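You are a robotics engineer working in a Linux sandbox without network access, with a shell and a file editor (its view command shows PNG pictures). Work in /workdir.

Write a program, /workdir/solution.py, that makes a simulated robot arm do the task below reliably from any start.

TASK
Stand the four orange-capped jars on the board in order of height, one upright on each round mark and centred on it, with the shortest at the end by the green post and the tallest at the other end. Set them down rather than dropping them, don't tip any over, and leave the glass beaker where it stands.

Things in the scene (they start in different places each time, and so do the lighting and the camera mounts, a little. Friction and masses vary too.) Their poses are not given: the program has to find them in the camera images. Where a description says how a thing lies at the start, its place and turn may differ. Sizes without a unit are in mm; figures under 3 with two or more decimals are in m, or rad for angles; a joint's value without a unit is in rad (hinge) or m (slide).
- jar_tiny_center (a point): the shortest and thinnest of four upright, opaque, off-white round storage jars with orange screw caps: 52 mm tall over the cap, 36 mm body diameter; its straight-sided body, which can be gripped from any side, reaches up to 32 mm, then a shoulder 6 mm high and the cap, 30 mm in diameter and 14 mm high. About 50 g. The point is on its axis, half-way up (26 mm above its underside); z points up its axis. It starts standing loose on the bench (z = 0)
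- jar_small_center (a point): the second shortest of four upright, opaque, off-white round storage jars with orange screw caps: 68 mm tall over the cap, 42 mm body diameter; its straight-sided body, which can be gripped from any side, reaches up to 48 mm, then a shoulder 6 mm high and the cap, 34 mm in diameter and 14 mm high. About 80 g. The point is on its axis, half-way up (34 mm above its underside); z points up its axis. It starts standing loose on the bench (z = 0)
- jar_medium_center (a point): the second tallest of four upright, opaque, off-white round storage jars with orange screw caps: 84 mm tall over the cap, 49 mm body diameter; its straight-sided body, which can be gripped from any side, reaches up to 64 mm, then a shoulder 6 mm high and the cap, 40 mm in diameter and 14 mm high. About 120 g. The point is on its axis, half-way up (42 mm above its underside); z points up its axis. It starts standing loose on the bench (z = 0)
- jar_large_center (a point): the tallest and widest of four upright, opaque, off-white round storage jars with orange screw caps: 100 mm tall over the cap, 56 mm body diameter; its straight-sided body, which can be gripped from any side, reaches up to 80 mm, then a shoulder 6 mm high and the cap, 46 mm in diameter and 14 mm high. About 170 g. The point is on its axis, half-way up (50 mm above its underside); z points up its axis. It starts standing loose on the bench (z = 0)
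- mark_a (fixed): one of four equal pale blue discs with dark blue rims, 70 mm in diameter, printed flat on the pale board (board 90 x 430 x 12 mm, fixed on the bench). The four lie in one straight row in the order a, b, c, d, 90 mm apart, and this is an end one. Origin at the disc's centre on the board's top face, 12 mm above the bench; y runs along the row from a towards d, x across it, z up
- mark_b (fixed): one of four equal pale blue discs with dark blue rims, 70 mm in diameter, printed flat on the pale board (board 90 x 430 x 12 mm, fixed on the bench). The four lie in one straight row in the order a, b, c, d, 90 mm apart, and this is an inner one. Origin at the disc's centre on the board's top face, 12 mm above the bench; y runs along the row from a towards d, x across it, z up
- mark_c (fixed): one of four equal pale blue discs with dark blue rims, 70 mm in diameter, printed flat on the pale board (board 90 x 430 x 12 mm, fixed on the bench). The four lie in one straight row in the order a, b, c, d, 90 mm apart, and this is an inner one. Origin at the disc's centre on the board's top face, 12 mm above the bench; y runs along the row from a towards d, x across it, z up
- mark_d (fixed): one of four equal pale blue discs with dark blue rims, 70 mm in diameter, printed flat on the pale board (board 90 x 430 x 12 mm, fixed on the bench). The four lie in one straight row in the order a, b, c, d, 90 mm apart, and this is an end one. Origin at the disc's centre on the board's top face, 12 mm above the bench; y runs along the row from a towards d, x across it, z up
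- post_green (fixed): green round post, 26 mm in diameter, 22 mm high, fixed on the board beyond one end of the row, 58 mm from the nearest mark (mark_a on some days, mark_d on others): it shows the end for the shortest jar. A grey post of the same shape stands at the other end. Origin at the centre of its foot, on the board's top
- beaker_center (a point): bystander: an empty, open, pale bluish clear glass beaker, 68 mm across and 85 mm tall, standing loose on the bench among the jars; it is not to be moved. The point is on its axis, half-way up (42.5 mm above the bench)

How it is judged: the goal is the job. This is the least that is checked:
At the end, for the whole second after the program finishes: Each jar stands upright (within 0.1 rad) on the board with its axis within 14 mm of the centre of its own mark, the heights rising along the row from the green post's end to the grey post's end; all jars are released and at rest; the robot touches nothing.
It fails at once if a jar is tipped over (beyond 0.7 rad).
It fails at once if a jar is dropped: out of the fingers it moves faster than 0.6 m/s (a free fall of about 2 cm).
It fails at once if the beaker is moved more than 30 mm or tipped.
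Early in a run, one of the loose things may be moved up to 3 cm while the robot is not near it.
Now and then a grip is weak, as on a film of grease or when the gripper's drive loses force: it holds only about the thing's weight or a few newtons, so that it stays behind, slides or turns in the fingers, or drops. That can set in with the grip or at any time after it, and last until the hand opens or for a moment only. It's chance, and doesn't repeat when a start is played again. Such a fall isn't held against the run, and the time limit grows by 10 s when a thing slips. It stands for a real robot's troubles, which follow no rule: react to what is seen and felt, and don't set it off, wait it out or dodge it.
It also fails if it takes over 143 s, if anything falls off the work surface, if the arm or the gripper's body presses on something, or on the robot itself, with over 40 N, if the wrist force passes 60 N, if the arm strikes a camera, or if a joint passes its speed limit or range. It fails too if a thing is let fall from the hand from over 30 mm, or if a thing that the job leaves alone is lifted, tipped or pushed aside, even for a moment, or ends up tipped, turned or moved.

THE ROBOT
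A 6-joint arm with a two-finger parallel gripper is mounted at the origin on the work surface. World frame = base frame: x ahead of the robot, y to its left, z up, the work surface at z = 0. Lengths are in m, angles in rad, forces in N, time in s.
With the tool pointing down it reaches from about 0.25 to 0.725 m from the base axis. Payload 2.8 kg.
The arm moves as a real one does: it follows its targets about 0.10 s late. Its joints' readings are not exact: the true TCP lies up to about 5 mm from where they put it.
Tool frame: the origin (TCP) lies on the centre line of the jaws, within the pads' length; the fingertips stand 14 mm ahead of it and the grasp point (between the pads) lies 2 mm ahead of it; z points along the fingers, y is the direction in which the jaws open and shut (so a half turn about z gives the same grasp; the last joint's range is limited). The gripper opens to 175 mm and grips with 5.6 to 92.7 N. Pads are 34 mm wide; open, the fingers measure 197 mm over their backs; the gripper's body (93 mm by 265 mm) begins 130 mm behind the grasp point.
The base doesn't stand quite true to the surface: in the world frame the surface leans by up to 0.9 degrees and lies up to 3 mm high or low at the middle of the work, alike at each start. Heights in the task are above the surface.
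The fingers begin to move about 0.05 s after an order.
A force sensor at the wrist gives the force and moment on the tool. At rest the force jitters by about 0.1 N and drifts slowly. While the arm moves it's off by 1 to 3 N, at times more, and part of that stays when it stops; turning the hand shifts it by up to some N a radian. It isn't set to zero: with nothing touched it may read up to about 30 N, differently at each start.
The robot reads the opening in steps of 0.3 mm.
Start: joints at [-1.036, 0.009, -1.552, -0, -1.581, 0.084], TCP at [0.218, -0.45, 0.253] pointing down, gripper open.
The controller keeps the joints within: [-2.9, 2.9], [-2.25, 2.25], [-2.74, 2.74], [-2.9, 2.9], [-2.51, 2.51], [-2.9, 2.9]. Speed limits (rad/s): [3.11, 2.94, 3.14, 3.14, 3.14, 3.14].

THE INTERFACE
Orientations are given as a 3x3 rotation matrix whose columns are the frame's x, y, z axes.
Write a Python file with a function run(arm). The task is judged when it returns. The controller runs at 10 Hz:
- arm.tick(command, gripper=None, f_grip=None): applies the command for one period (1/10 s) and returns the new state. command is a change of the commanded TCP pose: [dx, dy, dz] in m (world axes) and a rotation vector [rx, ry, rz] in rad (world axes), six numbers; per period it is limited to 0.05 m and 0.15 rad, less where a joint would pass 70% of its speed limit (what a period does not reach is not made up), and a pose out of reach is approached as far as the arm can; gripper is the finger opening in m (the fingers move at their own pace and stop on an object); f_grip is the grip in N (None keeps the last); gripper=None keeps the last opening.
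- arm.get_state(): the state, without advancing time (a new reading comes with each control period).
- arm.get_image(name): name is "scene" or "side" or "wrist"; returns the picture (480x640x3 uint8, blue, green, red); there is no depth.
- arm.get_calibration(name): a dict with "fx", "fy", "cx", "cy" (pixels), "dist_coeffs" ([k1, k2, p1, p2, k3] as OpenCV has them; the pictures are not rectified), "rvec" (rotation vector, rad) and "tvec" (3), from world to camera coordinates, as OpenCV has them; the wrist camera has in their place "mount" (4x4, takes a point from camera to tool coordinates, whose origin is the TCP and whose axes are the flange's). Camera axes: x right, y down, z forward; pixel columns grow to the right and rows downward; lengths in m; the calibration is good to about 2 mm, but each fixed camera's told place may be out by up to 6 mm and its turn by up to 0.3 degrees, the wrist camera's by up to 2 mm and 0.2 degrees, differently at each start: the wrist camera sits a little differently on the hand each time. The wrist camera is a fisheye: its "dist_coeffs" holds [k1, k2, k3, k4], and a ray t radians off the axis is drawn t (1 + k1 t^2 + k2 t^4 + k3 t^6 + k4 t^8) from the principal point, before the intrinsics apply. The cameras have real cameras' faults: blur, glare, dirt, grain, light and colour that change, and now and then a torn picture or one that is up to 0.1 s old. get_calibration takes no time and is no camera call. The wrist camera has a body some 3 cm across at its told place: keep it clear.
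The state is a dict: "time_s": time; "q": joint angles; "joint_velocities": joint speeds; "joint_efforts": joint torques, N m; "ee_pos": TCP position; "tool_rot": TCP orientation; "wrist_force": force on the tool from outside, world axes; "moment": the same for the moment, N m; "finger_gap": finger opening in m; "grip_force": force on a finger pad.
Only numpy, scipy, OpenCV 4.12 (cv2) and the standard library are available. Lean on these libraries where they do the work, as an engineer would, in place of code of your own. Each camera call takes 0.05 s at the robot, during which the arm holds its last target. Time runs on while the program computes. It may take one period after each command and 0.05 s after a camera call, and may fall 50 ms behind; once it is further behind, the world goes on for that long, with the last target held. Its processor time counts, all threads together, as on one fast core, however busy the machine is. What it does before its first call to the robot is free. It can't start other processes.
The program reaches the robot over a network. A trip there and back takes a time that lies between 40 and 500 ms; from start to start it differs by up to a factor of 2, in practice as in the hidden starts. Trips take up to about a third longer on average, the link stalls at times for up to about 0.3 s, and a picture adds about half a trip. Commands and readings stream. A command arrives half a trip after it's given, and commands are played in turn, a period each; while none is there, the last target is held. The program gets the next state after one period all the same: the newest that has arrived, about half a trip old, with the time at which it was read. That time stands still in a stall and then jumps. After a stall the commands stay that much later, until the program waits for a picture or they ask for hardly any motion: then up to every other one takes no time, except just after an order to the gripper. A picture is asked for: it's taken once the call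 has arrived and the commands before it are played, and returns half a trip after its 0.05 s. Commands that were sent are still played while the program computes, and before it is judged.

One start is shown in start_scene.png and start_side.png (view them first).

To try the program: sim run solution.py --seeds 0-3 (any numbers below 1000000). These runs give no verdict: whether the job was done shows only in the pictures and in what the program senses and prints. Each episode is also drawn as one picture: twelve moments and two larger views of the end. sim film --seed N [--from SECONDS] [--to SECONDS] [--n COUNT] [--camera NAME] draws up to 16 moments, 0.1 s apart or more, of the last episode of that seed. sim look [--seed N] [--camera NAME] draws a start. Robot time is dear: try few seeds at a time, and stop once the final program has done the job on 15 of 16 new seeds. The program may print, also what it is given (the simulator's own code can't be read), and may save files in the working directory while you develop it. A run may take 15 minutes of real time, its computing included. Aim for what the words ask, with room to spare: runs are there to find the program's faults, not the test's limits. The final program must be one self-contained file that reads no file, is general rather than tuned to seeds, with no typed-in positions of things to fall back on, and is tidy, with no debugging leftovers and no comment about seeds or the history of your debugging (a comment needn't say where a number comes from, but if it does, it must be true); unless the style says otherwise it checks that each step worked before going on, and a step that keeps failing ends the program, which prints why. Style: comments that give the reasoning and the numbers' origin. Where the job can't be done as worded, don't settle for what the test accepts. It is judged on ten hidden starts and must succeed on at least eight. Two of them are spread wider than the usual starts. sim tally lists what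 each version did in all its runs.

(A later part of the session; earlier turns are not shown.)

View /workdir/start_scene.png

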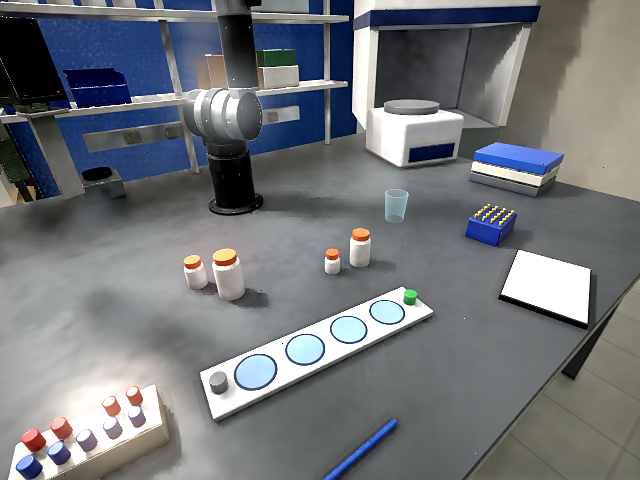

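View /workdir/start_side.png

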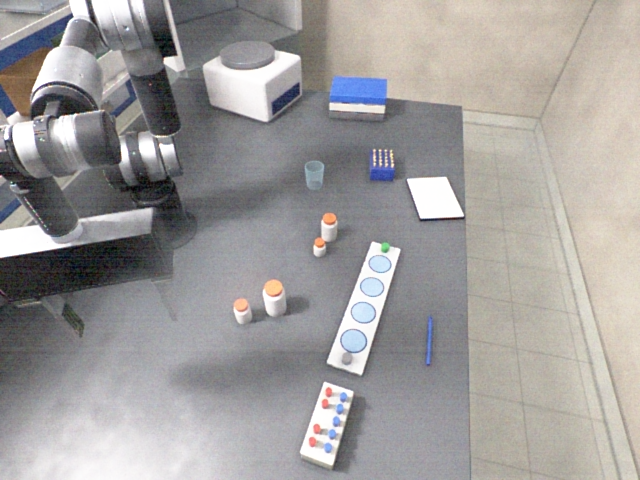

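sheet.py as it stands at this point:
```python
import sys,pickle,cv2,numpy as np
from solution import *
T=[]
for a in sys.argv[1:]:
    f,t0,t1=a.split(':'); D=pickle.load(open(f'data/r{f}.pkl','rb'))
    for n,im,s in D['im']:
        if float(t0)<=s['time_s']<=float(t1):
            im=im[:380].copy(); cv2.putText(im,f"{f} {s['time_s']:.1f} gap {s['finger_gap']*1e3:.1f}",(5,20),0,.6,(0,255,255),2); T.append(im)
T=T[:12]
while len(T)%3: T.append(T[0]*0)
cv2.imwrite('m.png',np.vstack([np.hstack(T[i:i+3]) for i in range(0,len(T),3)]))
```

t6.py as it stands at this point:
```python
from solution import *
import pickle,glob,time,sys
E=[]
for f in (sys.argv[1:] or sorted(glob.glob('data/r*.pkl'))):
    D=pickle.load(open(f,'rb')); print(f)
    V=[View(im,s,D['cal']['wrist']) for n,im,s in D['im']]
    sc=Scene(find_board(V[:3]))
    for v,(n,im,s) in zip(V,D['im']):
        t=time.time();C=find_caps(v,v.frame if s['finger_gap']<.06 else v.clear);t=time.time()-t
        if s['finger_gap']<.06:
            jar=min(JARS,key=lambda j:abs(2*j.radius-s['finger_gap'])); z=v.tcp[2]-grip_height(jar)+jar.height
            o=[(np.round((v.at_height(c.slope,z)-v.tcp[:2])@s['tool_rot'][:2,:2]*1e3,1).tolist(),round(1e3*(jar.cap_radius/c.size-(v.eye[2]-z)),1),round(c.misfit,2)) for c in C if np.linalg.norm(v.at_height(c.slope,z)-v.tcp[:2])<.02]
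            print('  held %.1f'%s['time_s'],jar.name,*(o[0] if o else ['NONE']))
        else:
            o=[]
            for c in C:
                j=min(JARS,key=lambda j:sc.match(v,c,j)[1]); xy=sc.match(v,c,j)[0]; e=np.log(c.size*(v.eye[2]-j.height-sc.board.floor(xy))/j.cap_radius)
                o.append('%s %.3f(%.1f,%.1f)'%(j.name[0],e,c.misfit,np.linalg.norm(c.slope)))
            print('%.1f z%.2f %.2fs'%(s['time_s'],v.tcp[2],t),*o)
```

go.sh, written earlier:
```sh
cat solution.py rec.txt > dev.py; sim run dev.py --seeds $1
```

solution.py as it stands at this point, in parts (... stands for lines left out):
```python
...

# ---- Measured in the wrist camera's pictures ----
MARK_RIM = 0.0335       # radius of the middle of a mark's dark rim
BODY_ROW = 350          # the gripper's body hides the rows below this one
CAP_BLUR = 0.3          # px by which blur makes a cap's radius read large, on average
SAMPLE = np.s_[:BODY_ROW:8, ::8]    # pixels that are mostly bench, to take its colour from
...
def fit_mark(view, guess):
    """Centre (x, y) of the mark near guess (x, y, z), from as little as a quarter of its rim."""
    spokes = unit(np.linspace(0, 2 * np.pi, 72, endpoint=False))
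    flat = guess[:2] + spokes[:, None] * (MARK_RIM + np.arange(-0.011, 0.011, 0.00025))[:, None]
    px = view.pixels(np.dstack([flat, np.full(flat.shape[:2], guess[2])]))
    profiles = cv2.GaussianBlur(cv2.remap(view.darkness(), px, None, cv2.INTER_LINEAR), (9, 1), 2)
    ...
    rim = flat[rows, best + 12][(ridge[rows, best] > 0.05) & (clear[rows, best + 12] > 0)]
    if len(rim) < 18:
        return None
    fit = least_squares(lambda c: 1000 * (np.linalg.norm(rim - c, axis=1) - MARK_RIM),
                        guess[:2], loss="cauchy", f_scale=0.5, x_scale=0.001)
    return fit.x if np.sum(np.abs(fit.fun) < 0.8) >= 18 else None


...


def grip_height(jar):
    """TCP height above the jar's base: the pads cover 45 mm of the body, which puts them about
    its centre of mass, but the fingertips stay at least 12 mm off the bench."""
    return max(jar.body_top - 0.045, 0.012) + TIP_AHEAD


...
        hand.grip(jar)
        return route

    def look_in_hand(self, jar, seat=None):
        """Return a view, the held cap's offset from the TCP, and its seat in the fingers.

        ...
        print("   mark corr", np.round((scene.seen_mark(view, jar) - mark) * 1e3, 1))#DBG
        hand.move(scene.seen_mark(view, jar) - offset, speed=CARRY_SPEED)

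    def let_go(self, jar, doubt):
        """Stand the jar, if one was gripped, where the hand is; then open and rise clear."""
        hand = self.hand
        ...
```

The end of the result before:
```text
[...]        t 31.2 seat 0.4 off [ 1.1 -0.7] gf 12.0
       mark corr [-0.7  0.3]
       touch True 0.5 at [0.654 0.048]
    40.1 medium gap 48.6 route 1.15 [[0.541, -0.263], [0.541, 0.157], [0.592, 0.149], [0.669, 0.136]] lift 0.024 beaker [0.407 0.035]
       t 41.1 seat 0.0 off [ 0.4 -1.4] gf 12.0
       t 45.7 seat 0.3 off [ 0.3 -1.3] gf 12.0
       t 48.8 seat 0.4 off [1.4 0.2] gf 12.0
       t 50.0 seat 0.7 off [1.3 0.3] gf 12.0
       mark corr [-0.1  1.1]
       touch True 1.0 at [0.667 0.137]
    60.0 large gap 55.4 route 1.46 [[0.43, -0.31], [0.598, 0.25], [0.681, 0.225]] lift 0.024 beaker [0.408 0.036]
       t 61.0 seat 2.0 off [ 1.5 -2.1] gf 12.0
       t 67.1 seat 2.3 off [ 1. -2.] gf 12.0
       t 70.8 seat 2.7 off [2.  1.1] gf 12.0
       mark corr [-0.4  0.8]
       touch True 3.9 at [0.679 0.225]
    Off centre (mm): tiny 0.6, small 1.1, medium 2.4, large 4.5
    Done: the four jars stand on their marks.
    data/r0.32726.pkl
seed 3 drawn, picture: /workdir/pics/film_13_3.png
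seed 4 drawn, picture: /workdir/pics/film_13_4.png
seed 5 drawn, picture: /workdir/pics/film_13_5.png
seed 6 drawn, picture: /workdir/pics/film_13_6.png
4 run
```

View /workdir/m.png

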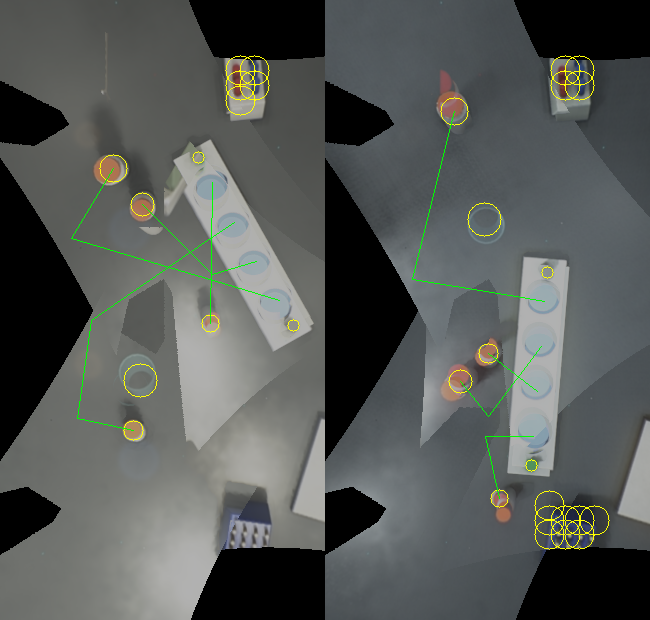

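```bash
cd /workdir; python3 sheet.py 0.32478:64:68 0.32478:76:76.4 0.32478:84:86 0.32726:60:61.5 0.32478:100:102;  python3 t6.py data/r0.32478.pkl | tail -24
```

View /workdir/m.png

```text
  held 32.1 medium [-0.7, 1.1] 0.8 0.47
  held 33.5 medium [-0.1, 1.2] 2.8 0.6
40.3 z0.32 0.04s m 0.006(0.2,0.3) s 0.016(0.2,0.3)
42.4 z0.15 0.03s t -0.039(0.1,0.2) l -0.006(0.3,0.2)
  held 45.8 tiny [-0.1, 1.1] 12.2 0.3
  held 46.8 tiny [0.0, 1.1] 12.1 0.3
  held 52.9 tiny [-0.1, 1.0] 12.7 0.27
  held 56.1 tiny [-0.0, 1.3] 9.6 0.41
62.3 z0.32 0.06s m 0.040(0.1,0.5) l 0.007(0.1,0.5) t -0.021(0.1,0.8) s 0.000(0.1,0.7)
64.1 z0.15 0.02s l 0.001(0.2,0.3)
  held 67.2 large NONE
  held 67.5 large NONE
71.3 z0.32 0.06s t 0.047(0.1,0.8) l 0.009(0.1,0.5) m 0.039(0.1,0.5) s 0.052(0.1,0.7)
73.0 z0.15 0.02s l 0.002(0.2,0.3)
  held 76.2 large NONE
  held 76.5 large NONE
80.2 z0.32 0.06s m 0.037(0.1,0.5) t -0.027(0.1,0.8) l 0.014(0.1,0.5) s 0.005(0.1,0.7)
81.9 z0.15 0.02s l -0.004(0.2,0.3)
  held 84.9 large [-0.0, 0.9] 3.6 1.48
  held 85.9 large [-0.2, 0.8] 4.1 1.58
  held 89.8 large [-0.4, 0.9] 3.8 1.29
  held 92.9 large [-0.4, 1.4] 0.5 1.31
  held 94.3 large [-0.1, 1.0] 3.9 1.38
100.2 z0.32 0.05s t -0.027(0.2,0.3) s 0.009(0.2,0.1) m -0.003(0.2,0.1) l -0.008(0.3,0.3)
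```

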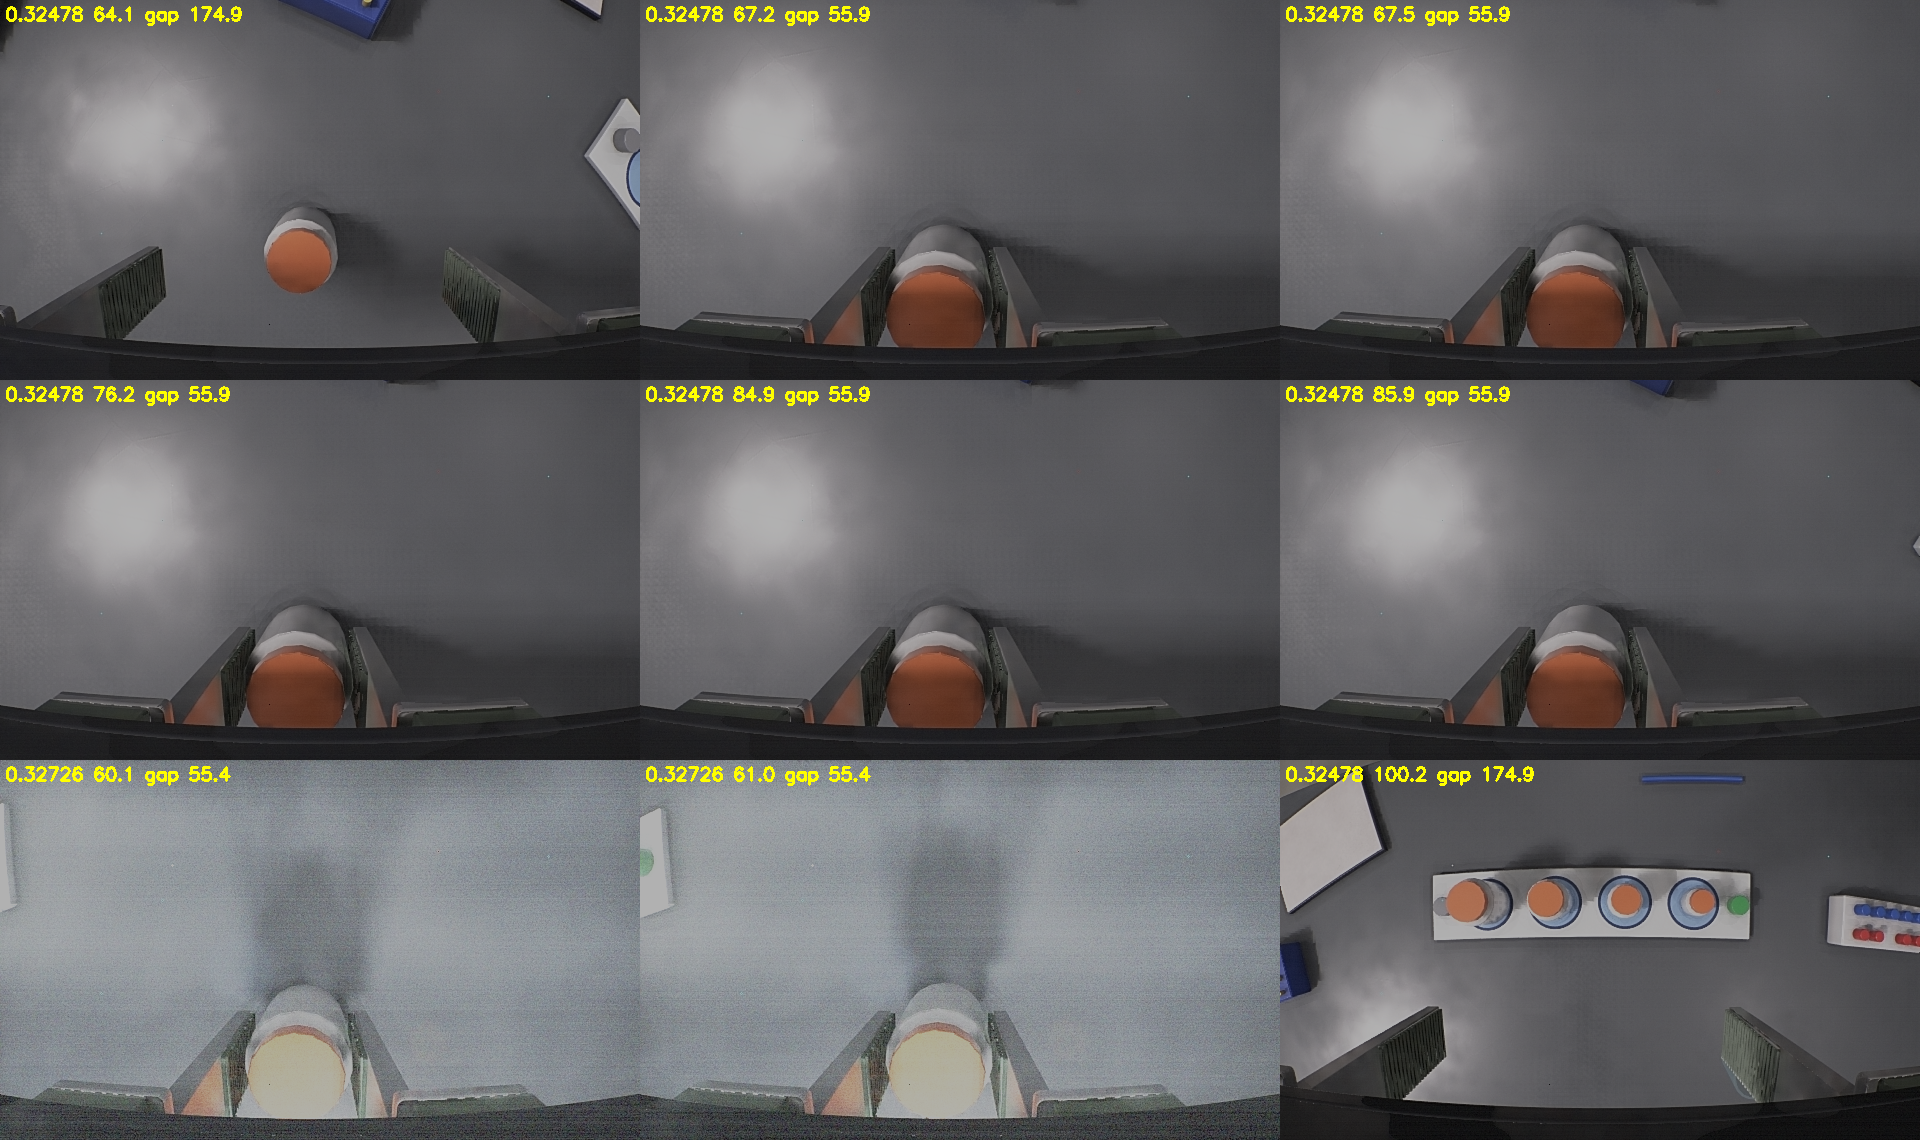

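```bash
cd /workdir; python3 - <<'E'
import pickle,glob,numpy as np
for f in sorted(glob.glob('data/r*')):
    D=pickle.load(open(f,'rb')); im=np.mean([x[1][:,290:330].mean((1,2)) for x in D['im'] if x[2]['finger_gap']>.1],0)
    print(f,320+np.diff(im[320:400]).argmin(),D['cal']['wrist']['mount'][:3,3].round(4))
s=open('solution.py').read()
def rep(a,b):
    global s
    assert s.count(a)==1,(a,s.count(a)); s=s.replace(a,b)
rep("BODY_ROW = 350          # the gripper's body hides the rows below this one","BODY_ROW = 340          # the gripper's body begins a little below this row, as the camera sits")
rep('''the pads cover 45 mm of the body, which puts them about
    its centre of mass, but the fingertips stay at least 12 mm off the bench."""
    return max(jar.body_top - 0.045''','''the pads cover 36 mm of the body (any deeper and the
    gripper would hide the cap from the camera), but the tips stay 12 mm off the bench."""
    return max(jar.body_top - 0.036''')
rep("np.arange(-0.011, 0.011, 0.00025)","np.arange(-0.015, 0.015, 0.00025)")
rep('''    fit = least_squares(lambda c: 1000 * (np.linalg.norm(rim - c, axis=1) - MARK_RIM),
                        guess[:2], loss="cauchy", f_scale=0.5, x_scale=0.001)
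''','''
    def errors(centre):
        return 1000 * (np.linalg.norm(rim - centre[..., None, :], axis=-1) - MARK_RIM)

    # Some spokes catch the jar or the board's edge, so start where most of the points agree.
    trials = guess[:2] + np.mgrid[-12:13, -12:13].reshape(2, -1).T / 1000
    start = trials[np.minimum(np.abs(errors(trials)), 1.5).sum(axis=1).argmin()]
    fit = least_squares(errors, start, loss="cauchy", f_scale=0.5, x_scale=0.001)
''')
a=s.index("    def look_in_hand"); b=s.index("    def let_go")
s=s[:a]+'''    def look_in_hand(self, jar):
        """A view, the held cap's offset from the TCP, and its seat (None if it is not made out).

        The seat is where the cap's edge furthest from the camera appears.  That edge is sharp in
        any light, and it shifts by 1 mm for about 2 mm that the jar sinks, or if the jar turns.
        """
        for _ in range(2):      # a picture may be torn
            view = self.hand.look()
            z = view.tcp[2] - grip_height(jar) + jar.height
            for cap in find_caps(view, view.frame):     # a held cap hides the fingertips
                offset = view.at_height(cap.slope, z) - view.tcp[:2]
                if np.linalg.norm(offset) < 0.02:
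                    return view, offset, offset @ unit(self.hand.yaw) - cap.size * (view.eye[2] - z)
        return view, np.zeros(2), None

    def carry(self, jar, route):
        """Take the gripped jar to just above its mark, checking its seat at every stop."""
        hand, scene = self.hand, self.scene
        low = route.lift == LOW_LIFT
        _, _, first_seat = self.look_in_hand(jar)
        if first_seat is None:
            print(f"{jar.name} jar: its cap cannot be made out in the hand; going by feel")

        def go(xy, lift, guarded=True):
            z = scene.board.top(xy) - BOARD_HEIGHT + lift + grip_height(jar)
            hand.move(xy, z, speed=CARRY_SPEED, guarded=guarded)
            view, offset, seat = self.look_in_hand(jar)
            print(f"   t {hand.state['time_s']:.1f} seat {None if None in (seat, first_seat) else round((seat-first_seat)*1e3,1)} off {np.round(offset*1e3,1)} gf {hand.state['grip_force']:.1f}")#DBG
            # 3 mm of seat is 6 mm of sinking: half of the room over the board.
            if first_seat is not None and (seat is None or abs(seat - first_seat) > 0.003):
                raise Setback("it has slipped in the fingers")
            return view, offset

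        view, offset = go(hand.position[:2], route.lift)
        for start, end in zip(route.points, route.points[1:]):
            yaw = leg_yaw(start, end, hand.yaw)
            # A high leg is never broken off: there may be nowhere under it to stand the jar.
            if np.linalg.norm(end - start) > 0.02 and abs(yaw - hand.yaw) > 0.1:
                hand.move(yaw=yaw, guarded=low)
            view, offset = go(end, route.lift, guarded=low)
        mark = scene.mark(jar)
        yaw, _ = jaw_yaw(scene, jar, mark, hand.yaw)
        if yaw != hand.yaw or not low:
            hand.move(yaw=yaw)
            view, offset = go(mark, LOW_LIFT)
        # The rim and the cap are in the same picture, so the errors of arm and camera cancel.
        print("   mark corr", np.round((scene.seen_mark(view, jar) - mark) * 1e3, 1))#DBG
        hand.move(scene.seen_mark(view, jar) - offset, speed=CARRY_SPEED)

'''+s[b:]
open('solution.py','w').write(s)
E
sh go.sh 7-12
```

```text
data/r0.30059.pkl 359 [ 0.0734  0.0121 -0.2284]
data/r0.30643.pkl 356 [ 0.0734  0.0121 -0.2284]
data/r0.31131.pkl 349 [ 0.0734  0.0121 -0.2284]
data/r0.32478.pkl 347 [ 0.0734  0.0121 -0.2284]
data/r0.32726.pkl 358 [ 0.0734  0.0121 -0.2284]
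data/r0.33075.pkl 358 [ 0.0734  0.0121 -0.2284]
seed 7: ran (80.23 s, 3.39 s of it while the program computed)
  peaks (forces smoothed over 0.04 s; joint_speed as a share of its limit): {'wrist_N': 20.63, 'joint_speed': 0.53}
  printed:
    board [0.6555, 0.0034, 1.5836, 0.0078, -0.011] {'small': [0.445, -0.286], 'tiny': [0.399, 0.259], 'large': [0.55, -0.106], 'medium': [0.337, 0.402]} [ 0.426 -0.018] 17
    13.2 large gap 55.4 route 0.99 [[0.573, -0.098], [0.573, 0.126], [0.654, 0.138]] lift 0.024 beaker [ 0.425 -0.017]
       t 14.4 seat 0.7 off [ 0.5 -0.2] gf 12.0
       t 17.0 seat 0.5 off [ 0.4 -0.2] gf 12.0
       t 20.5 seat 1.2 off [-0.2 -0.7] gf 12.0
       mark corr [-1.7  1.5]
       touch True 1.7 at [0.652 0.141]
    30.5 small gap 41.7 route 0.90 [[0.447, -0.286], [0.583, -0.126], [0.656, -0.042]] lift 0.024 beaker [ 0.426 -0.018]
       t 31.6 seat 0.2 off [-0.  -0.6] gf 12.0
       t 34.1 seat 0.1 off [ 0.3 -0.9] gf 12.0
       t 35.6 seat 0.5 off [ 0.3 -1.1] gf 12.0
       mark corr [-1.4  1.7]
       touch True 2.0 at [ 0.654 -0.039]
    45.4 tiny gap 35.5 route 1.19 [[0.398, 0.259], [0.586, -0.132], [0.657, -0.132]] lift 0.024 beaker [ 0.425 -0.017]
       t 46.6 seat -0.0 off [0.8 0.3] gf 12.0
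       t 51.2 seat 0.0 off [0.9 0.3] gf 12.0
       t 54.1 seat 0.8 off [-0.2  1.9] gf 12.0
       mark corr [-0.   2.3]
       touch True -1.9 at [ 0.657 -0.131]
    64.5 medium gap 48.6 route 1.27 [[0.335, 0.402], [0.577, 0.047], [0.655, 0.048]] lift 0.024 beaker [ 0.425 -0.017]
       t 65.6 seat 0.1 off [0.6 0.6] gf 12.0
       t 70.2 seat -0.1 off [0.6 0.4] gf 12.0
       t 73.1 seat 1.2 off [0.1 1.9] gf 12.0
       mark corr [-0.4  1.2]
       touch True -0.8 at [0.654 0.048]
    Off centre (mm): tiny 3.0, small 2.3, medium 3.5, large 1.3
    Done: the four jars stand on their marks.
    data/r0.32000.pkl
seed 8: ran (74.91 s, 2.41 s of it while the program computed)
  peaks (forces smoothed over 0.04 s; joint_speed as a share of its limit): {'wrist_N': 14.39, 'joint_speed': 0.45}
  printed:
    board [0.6402, -0.0118, -1.8385, 0.0086, 0.0145] {'small': [0.4, 0.315], 'large': [0.379, -0.249], 'tiny': [0.479, 0.142], 'medium': [0.356, -0.356]} [0.428 0.022] 16
    13.0 tiny gap 35.5 route 0.65 [[0.479, 0.143], [0.606, 0.127], [0.676, 0.118]] lift 0.024 beaker [0.427 0.023]
       t 14.0 seat 0.1 off [0.5 0.4] gf 7.5
       t 15.7 seat -0.1 off [0.6 0.3] gf 7.5
       t 16.9 seat 0.9 off [0.7 1. ] gf 7.5
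       mark corr [-2.   1.7]
       touch False -5.5 at [0.673 0.119]
    tiny jar: its landing was not felt
    28.0 small gap 41.7 route 0.96 [[0.398, 0.315], [0.593, 0.097], [0.652, 0.032]] lift 0.024 beaker [0.426 0.024]
       t 29.0 seat -0.1 off [0.2 0. ] gf 12.0
       t 32.2 seat 0.2 off [ 0.1 -0.2] gf 12.0
       t 33.5 seat 1.0 off [0.7 0.5] gf 12.0
       mark corr [-1.7  1.9]
       touch True -4.4 at [0.65  0.033]
    43.0 large gap 55.7 route 0.96 [[0.378, -0.25], [0.49, -0.11], [0.527, -0.12], [0.604, -0.142]] lift 0.024 beaker [0.429 0.021]
       t 44.1 seat -0.0 off [ 0.1 -1. ] gf 12.0
       t 47.0 seat -0.6 off [ 0.1 -0.6] gf 12.0
       t 49.8 seat -0.1 off [-0.5 -0.9] gf 12.0
       t 51.0 seat -0.0 off [-0.4 -1. ] gf 12.0
       mark corr [-0.7  3. ]
       touch True 2.0 at [ 0.604 -0.138]
    60.3 medium gap 48.6 route 1.29 [[0.357, -0.357], [0.525, -0.049], [0.628, -0.055]] lift 0.024 beaker [0.43  0.022]
       t 61.2 seat -0.0 off [ 0.3 -0.6] gf 12.0
       t 65.0 seat -0.2 off [ 0.1 -0.6] gf 12.0
       t 68.3 seat 0.7 off [-0.2 -1. ] gf 12.0
       mark corr [-1.6  2.1]
       touch True 4.5 at [ 0.627 -0.052]
    Off centre (mm): tiny 3.4, small 2.6, medium 3.8, large 5.4
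    Done: the four jars stand on their marks.
    data/r0.28442.pkl
seed 9: ran (73.38 s, 1.76 s of it while the program computed)
  peaks (forces smoothed over 0.04 s; joint_speed as a share of its limit): {'wrist_N': 20.61, 'joint_speed': 0.52}
  printed:
    board [0.6586, -0.0151, 4.9043, 0.0068, 0.0066] {'small': [0.49, -0.247], 'tiny': [0.495, 0.066], 'large': [0.356, -0.376], 'medium': [0.5, -0.119]} [0.464 0.282] 12
    13.1 tiny gap 35.5 route 0.59 [[0.492, 0.066], [0.565, 0.093], [0.633, 0.117]] lift 0.024 beaker [0.464 0.282]
       t 14.3 seat 0.1 off [-1.7  0.1] gf 12.0
       t 15.7 seat 0.1 off [-1.7  0.1] gf 12.0
       t 17.0 seat 0.1 off [-1.7  0.1] gf 12.0
       mark corr [-5.4  2.1]
       touch True 0.2 at [0.629 0.119]
    27.1 medium gap 48.6 route 0.63 [[0.497, -0.118], [0.594, -0.085], [0.667, -0.059]] lift 0.024 beaker [0.464 0.282]
       t 28.3 seat -0.0 off [-1.7  0.1] gf 12.0
       t 30.0 seat -0.0 off [-1.7  0.3] gf 12.0
       t 31.3 seat 0.5 off [-1.5 -0. ] gf 12.0
       mark corr [-4.2  2.6]
       touch True 0.1 at [ 0.664 -0.057]
    41.2 small gap 41.7 route 1.00 [[0.477, -0.225], [0.577, 0.015], [0.65, 0.029]] lift 0.024 beaker [0.464 0.282]
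       t 42.4 seat -0.1 off [-1.5 -1.3] gf 12.0
       t 45.4 seat 0.1 off [-1.4 -1.4] gf 12.0
       t 48.4 seat 0.5 off [-1.3  0.1] gf 12.0
       mark corr [-4.7  2.6]
       touch True 0.5 at [0.647 0.032]
    58.5 large gap 55.9 route 1.18 [[0.356, -0.375], [0.496, -0.207], [0.607, -0.172], [0.684, -0.148]] lift 0.024 beaker [0.464 0.282]
       t 59.8 seat 0.0 off [-1.4 -1. ] gf 12.0
       t 62.5 seat 0.4 off [-1.6 -1. ] gf 12.0
       t 65.1 seat 0.1 off [-1.7 -0.1] gf 12.0
       t 66.5 seat 0.6 off [-1.4 -0.3] gf 12.0
       mark corr [-3.7  3.1]
       touch True 0.7 at [ 0.682 -0.144]
    Off centre (mm): tiny 1.3, small 1.6, medium 1.1, large 2.3
    Done: the four jars stand on their marks.
    data/r0.33422.pkl
seed 10: ran (72.43 s, 3.59 s of it while the program computed)
  peaks (forces smoothed over 0.04 s; joint_speed as a share of its limit): {'wrist_N': 18.68, 'joint_speed': 0.55}
  printed:
    board [0.6333, -0.0654, -1.8364, 0.0073, 0.0066] {'tiny': [0.508, 0.207], 'large': [0.381, 0.314], 'small': [0.503, -0.136], 'medium': [0.506, 0.107]} [ 0.432 -0.27 ] 15
    13.5 small gap 41.7 route 0.76 [[0.503, -0.137], [0.547, -0.102], [0.645, -0.022]] lift 0.024 beaker [ 0.431 -0.271]
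       t 14.5 seat -0.3 off [0.2 0.6] gf 12.0
       t 15.6 seat 0.0 off [0.2 0.6] gf 12.0
       t 17.2 seat 0.3 off [0.3 0.4] gf 12.0
       mark corr [-1.3  1.3]
       touch True 0.7 at [ 0.643 -0.021]
    25.9 medium gap 48.8 route 0.91 [[0.506, 0.107], [0.534, -0.081], [0.621, -0.109]] lift 0.024 beaker [ 0.43 -0.27]
       t 27.2 seat -0.1 off [0.2 0.4] gf 12.0
       t 29.4 seat -0.2 off [0.1 0.4] gf 12.0
       t 32.5 seat 1.1 off [-0.1  1.2] gf 12.0
       mark corr [-1.5 -0.5]
       touch True 0.4 at [ 0.62  -0.111]
    41.5 tiny gap 35.5 route 0.84 [[0.507, 0.206], [0.563, 0.121], [0.605, 0.099], [0.669, 0.065]] lift 0.024 beaker [ 0.43 -0.27]
       t 42.5 seat -0.2 off [-0.4  0.4] gf 12.0
       t 44.0 seat 0.1 off [-0.4  0.3] gf 12.0
       t 45.8 seat 0.4 off [-0.3  0.7] gf 12.0
       t 47.0 seat 0.9 off [-0.  1.] gf 12.0
       mark corr [-2.6 -0.6]
       touch True 0.7 at [0.666 0.063]
    56.8 large gap 55.4 route 1.41 [[0.381, 0.313], [0.52, -0.174], [0.598, -0.196]] lift 0.024 beaker [ 0.431 -0.269]
       t 57.8 seat -0.2 off [0.3 0.4] gf 12.0
       t 63.1 seat -0.3 off [-0.   0.5] gf 12.0
       t 66.0 seat 0.6 off [-0.1  1.1] gf 12.0
       mark corr [-0.9 -0.3]
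       touch True 0.7 at [ 0.597 -0.197]
    Off centre (mm): tiny 3.5, small 0.3, medium 3.0, large 1.8
    Done: the four jars stand on their marks.
    data/r0.34461.pkl
seed 11: ran (79.15 s, 2.67 s of it while the program computed)
  peaks (forces smoothed over 0.04 s; joint_speed as a share of its limit): {'wrist_N': 23.48, 'joint_speed': 0.52}
  printed:
    board [0.5248, -0.0818, 3.9696, 0.0088, 0.0104] {'tiny': [0.459, -0.353], 'small': [0.454, 0.373], 'medium': [0.508, 0.146], 'large': [0.43, 0.066]} [ 0.578 -0.252] 14
    12.2 large gap 55.7 route 0.90 [[0.429, 0.066], [0.432, -0.064], [0.433, -0.181]] lift 0.024 beaker [ 0.575 -0.253]
       t 13.4 seat 0.0 off [ 0.3 -1.4] gf 12.0
       t 15.1 seat 0.1 off [ 0.5 -1.4] gf 12.0
       t 16.7 seat 0.2 off [ 0.6 -1.2] gf 12.0
       t 17.8 seat -0.1 off [ 1.  -1.2] gf 12.0
       mark corr [0.4 0.8]
       touch True -0.4 at [ 0.433 -0.179]
    26.7 medium gap 48.8 route 0.98 [[0.506, 0.147], [0.5, 0.005], [0.494, -0.115]] lift 0.024 beaker [ 0.576 -0.252]
       t 27.7 seat -0.0 off [-0.1 -1.4] gf 12.0
       t 29.6 seat 0.0 off [-0.1 -1.3] gf 12.0
       t 31.1 seat 0.3 off [ 0.3 -1.3] gf 12.0
       t 32.0 seat 0.3 off [ 0.5 -1.3] gf 12.0
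       mark corr [-0.9  1.4]
       touch True -0.1 at [ 0.493 -0.112]
    41.4 small gap 41.5 route 0.93 [[0.452, 0.375], [0.535, 0.036], [0.555, -0.049]] lift 0.024 beaker [ 0.575 -0.253]
       t 42.5 seat 0.0 off [ 0.6 -1.2] gf 12.0
       t 46.3 seat 0.0 off [ 0.3 -1.3] gf 12.0
       t 47.6 seat 0.5 off [ 0.8 -1.2] gf 12.0
       mark corr [-1.1  1.5]
       touch True 0.7 at [ 0.553 -0.046]
    57.2 tiny gap 35.5 route 1.65 [[0.469, -0.373], [0.329, -0.261], [0.329, -0.065], [0.564, 0.066], [0.616, 0.018]] lift 0.024 beaker [ 0.579 -0.253]
       t 58.2 seat -0.0 off [ 2.  -0.6] gf 12.0
       t 60.5 seat -0.3 off [ 2.2 -0.2] gf 12.0
       t 64.4 seat -0.1 off [ 1.1 -1.6] gf 12.0
       t 69.2 seat 0.2 off [-1.3 -1.9] gf 12.0
       t 72.9 seat 0.4 off [ 2.6 -0.2] gf 12.0
       mark corr [-0.4  1.5]
       touch True 2.9 at [0.613 0.019]
    Off centre (mm): tiny 2.3, small 1.5, medium 1.0, large 1.0
    Done: the four jars stand on their marks.
    data/r0.29304.pkl
seed 12: ran (78.3 s, 2.5 s of it while the program computed)
  peaks (forces smoothed over 0.04 s; joint_speed as a share of its limit): {'wrist_N': 23.49, 'joint_speed': 0.41}
  printed:
    board [0.6081, 0.1158, 1.8364, 0.0076, -0.0016] {'large': [0.448, 0.285], 'tiny': [0.454, -0.246], 'small': [0.521, 0.036], 'medium': [0.567, -0.255]} [ 0.428 -0.022] 13
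    13.7 small gap 41.5 route 0.51 [[0.52, 0.034], [0.551, 0.046], [0.62, 0.072]] lift 0.024 beaker [ 0.424 -0.024]
       t 14.9 seat -0.0 off [-0.8  0.8] gf 12.0
       t 15.8 seat 0.2 off [-0.6  0.6] gf 12.0
       t 17.2 seat 0.4 off [-0.5  0.4] gf 12.0
       mark corr [-2.9  0.5]
       touch True 0.3 at [0.618 0.072]
    27.5 large gap 55.4 route 0.84 [[0.447, 0.285], [0.494, 0.225], [0.573, 0.246]] lift 0.024 beaker [ 0.424 -0.024]
       t 28.8 seat -0.2 off [ 0.5 -0.2] gf 12.0
       t 30.2 seat -0.2 off [ 0.5 -0.1] gf 12.0
       t 33.5 seat 0.4 off [0.3 0.8] gf 12.0
       mark corr [-2.4  0.8]
       touch True 0.9 at [0.57  0.246]
    44.5 tiny gap 35.5 route 0.92 [[0.453, -0.245], [0.537, -0.077], [0.581, -0.052], [0.644, -0.014]] lift 0.024 beaker [ 0.425 -0.023]
       t 45.7 seat 0.3 off [0.1 0.1] gf 12.0
       t 48.0 seat 0.5 off [ 0.2 -0.2] gf 12.0
       t 50.2 seat 0.4 off [-0.4  0.2] gf 12.0
       t 51.6 seat 0.5 off [-0.3  0.1] gf 12.0
       mark corr [-2.6  0.7]
       touch True -0.5 at [ 0.641 -0.014]
    61.3 medium gap 48.8 route 1.31 [[0.567, -0.253], [0.511, 0.139], [0.596, 0.159]] lift 0.024 beaker [ 0.426 -0.022]
       t 62.5 seat -0.1 off [ 0.1 -0.4] gf 12.0
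       t 67.0 seat -0.3 off [ 0.1 -0.4] gf 12.0
       t 70.8 seat -0.4 off [-0.4 -0.2] gf 12.0
       mark corr [-2.9 -0.3]
       touch True -1.1 at [0.594 0.159]
    Off centre (mm): tiny 1.9, small 2.5, medium 1.5, large 4.0
    Done: the four jars stand on their marks.
    data/r0.29894.pkl
seed 7 drawn, picture: /workdir/pics/film_19_7.png
seed 8 drawn, picture: /workdir/pics/film_19_8.png
seed 9 drawn, picture: /workdir/pics/film_19_9.png
seed 10 drawn, picture: /workdir/pics/film_19_10.png
seed 11 drawn, picture: /workdir/pics/film_19_11.png
seed 12 drawn, picture: /workdir/pics/film_19_12.png
6 run
```

View /workdir/pics/film_19_8.png

View /workdir/pics/film_19_11.png

```bash
cd /workdir; cat > t8.py <<'E'
from solution import *
import pickle,glob,time,sys
T=[]
for f in ['0.28442','0.29894','0.32726','0.32000']:
    D=pickle.load(open(f'data/r{f}.pkl','rb'))
    V=[View(im,s,D['cal']['wrist']) for n,im,s in D['im']]
    s=Scene(find_board(V[:3])); v=V[-1]; s.update_jars([v]); im=cv2.resize(D['im'][-1][1],None,fx=3,fy=3,interpolation=cv2.INTER_CUBIC)
    a=unit(np.linspace(0,6.28,24))
    def ring(xy,r,z,c):
        for p in v.pixels(np.c_[xy+a*r,np.full(24,z)]): cv2.circle(im,tuple((p*3+1).astype(int).tolist()),1,c,-1)
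    for j,xy in s.jars.items():
        m=s.seen_mark(v,j); z=s.board.top(m); print(f,j.name,np.round((xy-m)*1e3,1),np.round((m-s.mark(j))*1e3,1))
        ring(m,MARK_RIM,z,(0,255,0)); ring(xy,j.cap_radius,z+j.height,(255,0,0)); ring(m,j.radius,z,(0,0,255))
    c=v.pixels(np.r_[s.board.centre,0.01][None])[0]*3; T.append(cv2.getRectSubPix(im,(1100,420),tuple(c.tolist())))
cv2.imwrite('m.png',np.vstack([np.hstack(T[:2]),np.hstack(T[2:])]))
E
python3 t8.py; python3 - <<'E'
import pickle,numpy as np
D=pickle.load(open('/workdir/data/r0.28442.pkl','rb'))
for c,g,s in D['log']:
    if 12<s['time_s']<13.6 or 17<s['time_s']<21: print('%.2f z %.4f gap %.4f gf %.1f'%(s['time_s'],s['ee_pos'][2],s['finger_gap'],s['grip_force']),s['wrist_force'].round(1))
E
```

View /workdir/m.png

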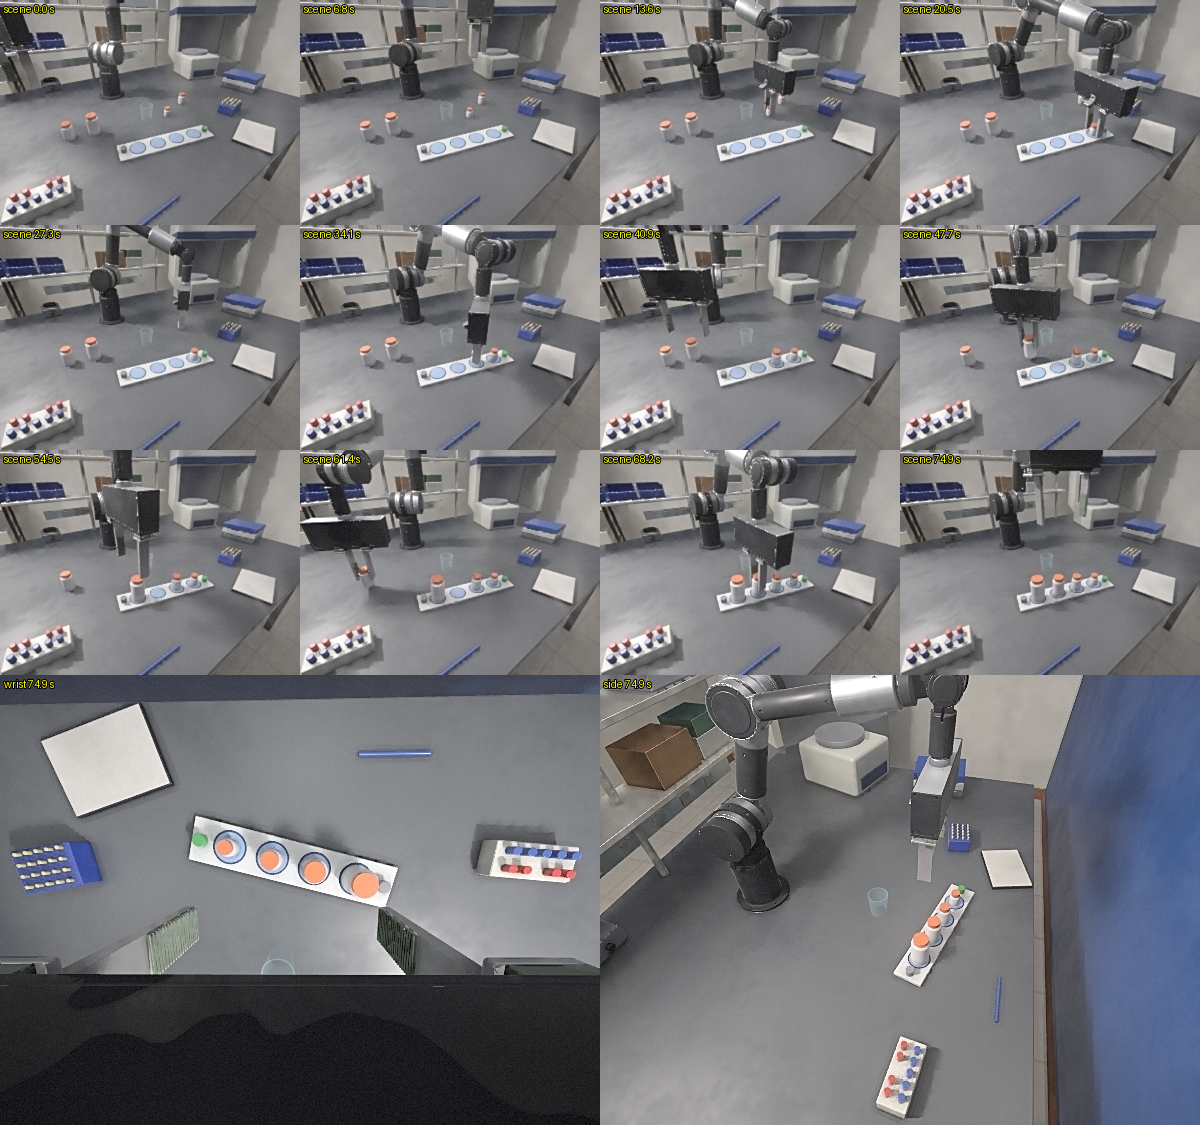

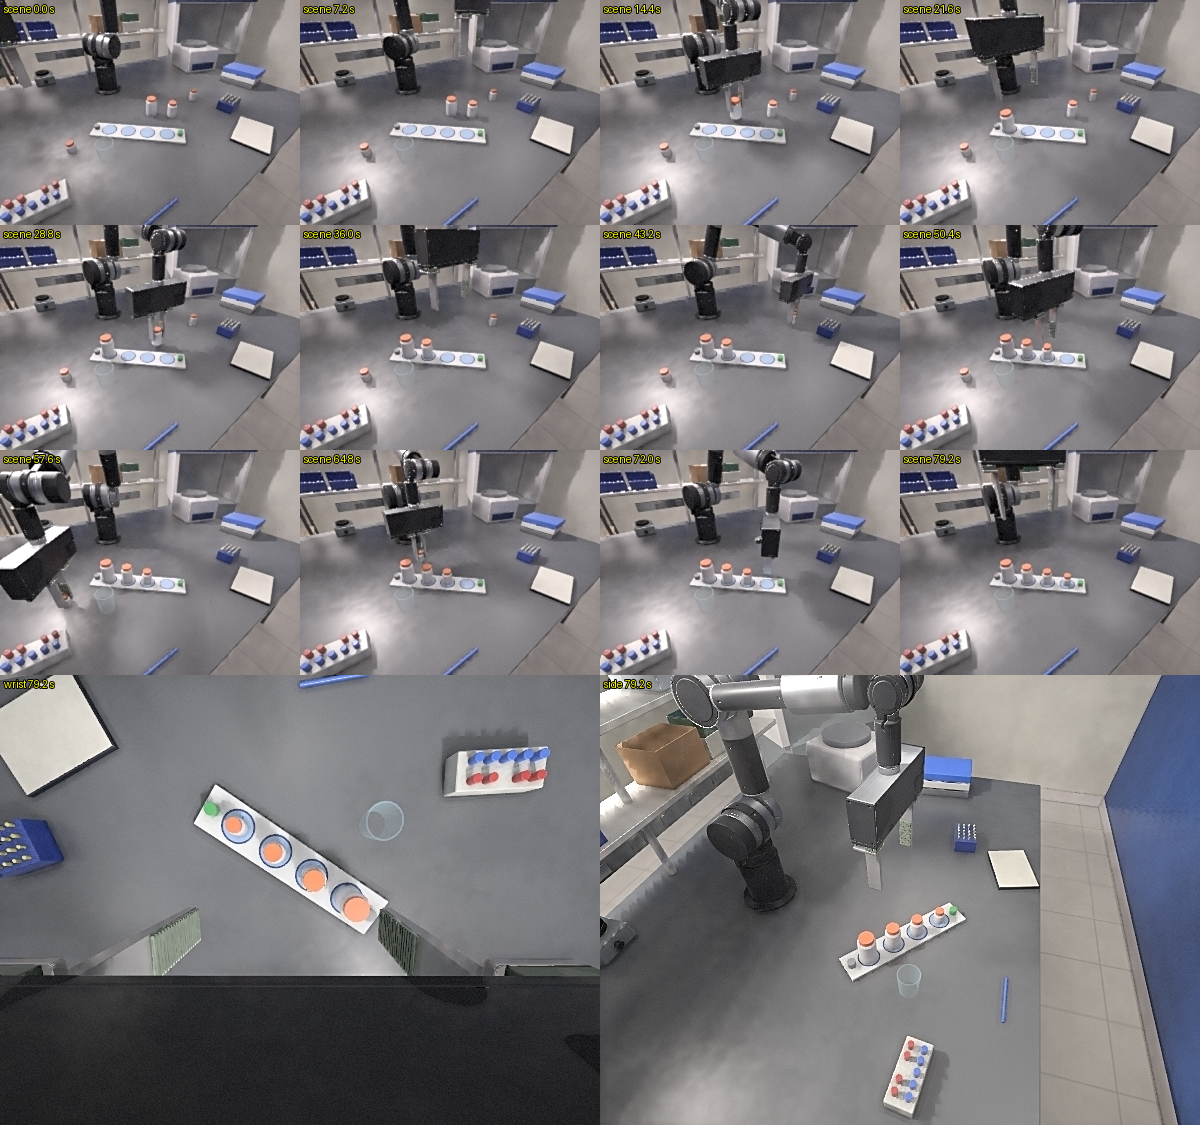

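```text
0.28442 medium [2.  3.3] [-1.2  1.5]
0.28442 small [-0.5 -2.5] [-1.2  1.5]
0.28442 tiny [ 0.9 -3.3] [-2.1  0.9]
0.28442 large [2.6 4.8] [-1.   0.5]
0.29894 small [1.2 2.2] [-1.8 -0.1]
0.29894 medium [ 1.5 -0.3] [-1.1  0.8]
0.29894 tiny [1.1 1.5] [-2.  -0.2]
0.29894 large [ 2.1 -3.4] [-0.9  1.1]
0.32726 small [ 0.4 -0.4] [-1.4 -0.5]
0.32726 medium [ 1.3 -2.6] [-1. -0.]
0.32726 tiny [ 0.9 -1.1] [-1.2 -0. ]
0.32726 large [ 0.1 -4.6] [-0.5  0.2]
0.32000 small [-0.7  2.2] [-1.2  0.7]
0.32000 medium [ 1.7 -3.1] [-1.3  0.7]
0.32000 tiny [ 2.8 -0.8] [-1.3  1.1]
0.32000 large [0.7 1.1] [-0.6  1.5]
12.10 z 0.0307 gap 0.0599 gf 0.0 [10.7 10.1  6.3]
12.20 z 0.0235 gap 0.0599 gf 0.0 [9.4 8.9 6.8]
12.30 z 0.0215 gap 0.0599 gf 0.0 [9.8 9.  7.4]
12.40 z 0.0215 gap 0.0599 gf 0.0 [10.1  8.8  7.6]
12.50 z 0.0215 gap 0.0599 gf 0.0 [10.1  8.8  7.8]
12.60 z 0.0215 gap 0.0554 gf 0.0 [9.9 8.8 7.7]
12.70 z 0.0215 gap 0.0488 gf 0.0 [10.1  8.8  7.7]
12.80 z 0.0215 gap 0.0417 gf 0.0 [10.   8.8  7.8]
12.90 z 0.0215 gap 0.0355 gf 12.0 [10.8  8.8  7. ]
13.00 z 0.0215 gap 0.0355 gf 12.0 [10.1  8.8  7.2]
13.28 z 0.0215 gap 0.0355 gf 7.5 [10.   9.   7.8]
13.39 z 0.0217 gap 0.0355 gf 7.5 [9.5 9.  6.5]
13.49 z 0.0244 gap 0.0355 gf 7.5 [9.5 8.  5.2]
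13.58 z 0.0321 gap 0.0355 gf 7.5 [10.1  8.5  6.6]
17.06 z 0.0449 gap 0.0355 gf 7.5 [10.4  9.2  7.3]
17.16 z 0.0458 gap 0.0355 gf 7.5 [10.5  9.7  7.6]
17.27 z 0.0459 gap 0.0355 gf 7.5 [9.8 8.8 7.5]
17.37 z 0.0458 gap 0.0355 gf 7.5 [10.2  9.1  6.9]
17.47 z 0.0457 gap 0.0355 gf 7.5 [10.1  8.6  6.9]
17.57 z 0.0457 gap 0.0355 gf 7.5 [9.9 8.9 7.1]
17.60 z 0.0456 gap 0.0355 gf 7.5 [9.8 8.8 7. ]
17.76 z 0.0451 gap 0.0355 gf 7.5 [10.   9.2  7. ]
17.86 z 0.0449 gap 0.0355 gf 7.5 [9.9 9.1 6.8]
17.97 z 0.0446 gap 0.0355 gf 7.5 [10.2  8.7  7.1]
18.07 z 0.0437 gap 0.0355 gf 7.5 [10.3  9.2  7.5]
18.17 z 0.0420 gap 0.0355 gf 7.5 [10.3  8.7  7.5]
18.27 z 0.0401 gap 0.0355 gf 7.5 [10.4  8.8  7. ]
18.37 z 0.0386 gap 0.0355 gf 7.5 [9.9 8.9 7.5]
18.47 z 0.0372 gap 0.0355 gf 7.5 [9.8 8.6 7.1]
18.57 z 0.0360 gap 0.0355 gf 7.5 [10.3  8.8  7.4]
18.67 z 0.0348 gap 0.0355 gf 7.5 [10.4  8.9  6.9]
18.77 z 0.0335 gap 0.0355 gf 7.5 [10.2  8.6  7.1]
18.87 z 0.0325 gap 0.0355 gf 7.5 [9.8 8.9 8.5]
18.97 z 0.0313 gap 0.0355 gf 7.5 [9.9 9.  8.5]
19.07 z 0.0300 gap 0.0355 gf 7.5 [9.7 8.7 8.7]
19.17 z 0.0288 gap 0.0355 gf 7.5 [9.7 8.7 8.5]
19.26 z 0.0277 gap 0.0355 gf 7.5 [10.3  9.1  8.3]
19.37 z 0.0272 gap 0.0355 gf 7.5 [10.1  9.   8.4]
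19.47 z 0.0272 gap 0.0355 gf 7.5 [10.1  8.9  8.3]
19.57 z 0.0272 gap 0.0355 gf 7.5 [10.   8.9  8.1]
19.67 z 0.0272 gap 0.0355 gf 7.5 [10.1  8.8  8.3]
19.77 z 0.0272 gap 0.0355 gf 7.5 [10.1  8.9  8.3]
19.87 z 0.0272 gap 0.0355 gf 7.5 [10.1  8.9  8.3]
19.97 z 0.0272 gap 0.0372 gf 0.0 [9.8 8.9 7.8]
20.07 z 0.0272 gap 0.0548 gf 0.0 [10.   8.9  7.9]
20.17 z 0.0272 gap 0.0594 gf 0.0 [9.9 9.  7.6]
20.27 z 0.0272 gap 0.0599 gf 0.0 [10.   9.   7.6]
20.37 z 0.0272 gap 0.0599 gf 0.0 [10.   9.   7.8]
20.47 z 0.0273 gap 0.0599 gf 0.0 [9.9 9.6 6. ]
20.57 z 0.0324 gap 0.0599 gf 0.0 [9.4 8.9 5.8]
20.67 z 0.0463 gap 0.0599 gf 0.0 [10.6  9.3  6.7]
20.77 z 0.0643 gap 0.0599 gf 0.0 [9.7 9.4 7.5]
20.87 z 0.0833 gap 0.0599 gf 0.0 [10.1 10.3  8.1]
20.97 z 0.1018 gap 0.0599 gf 0.0 [10.1  7.6  8.3]
```

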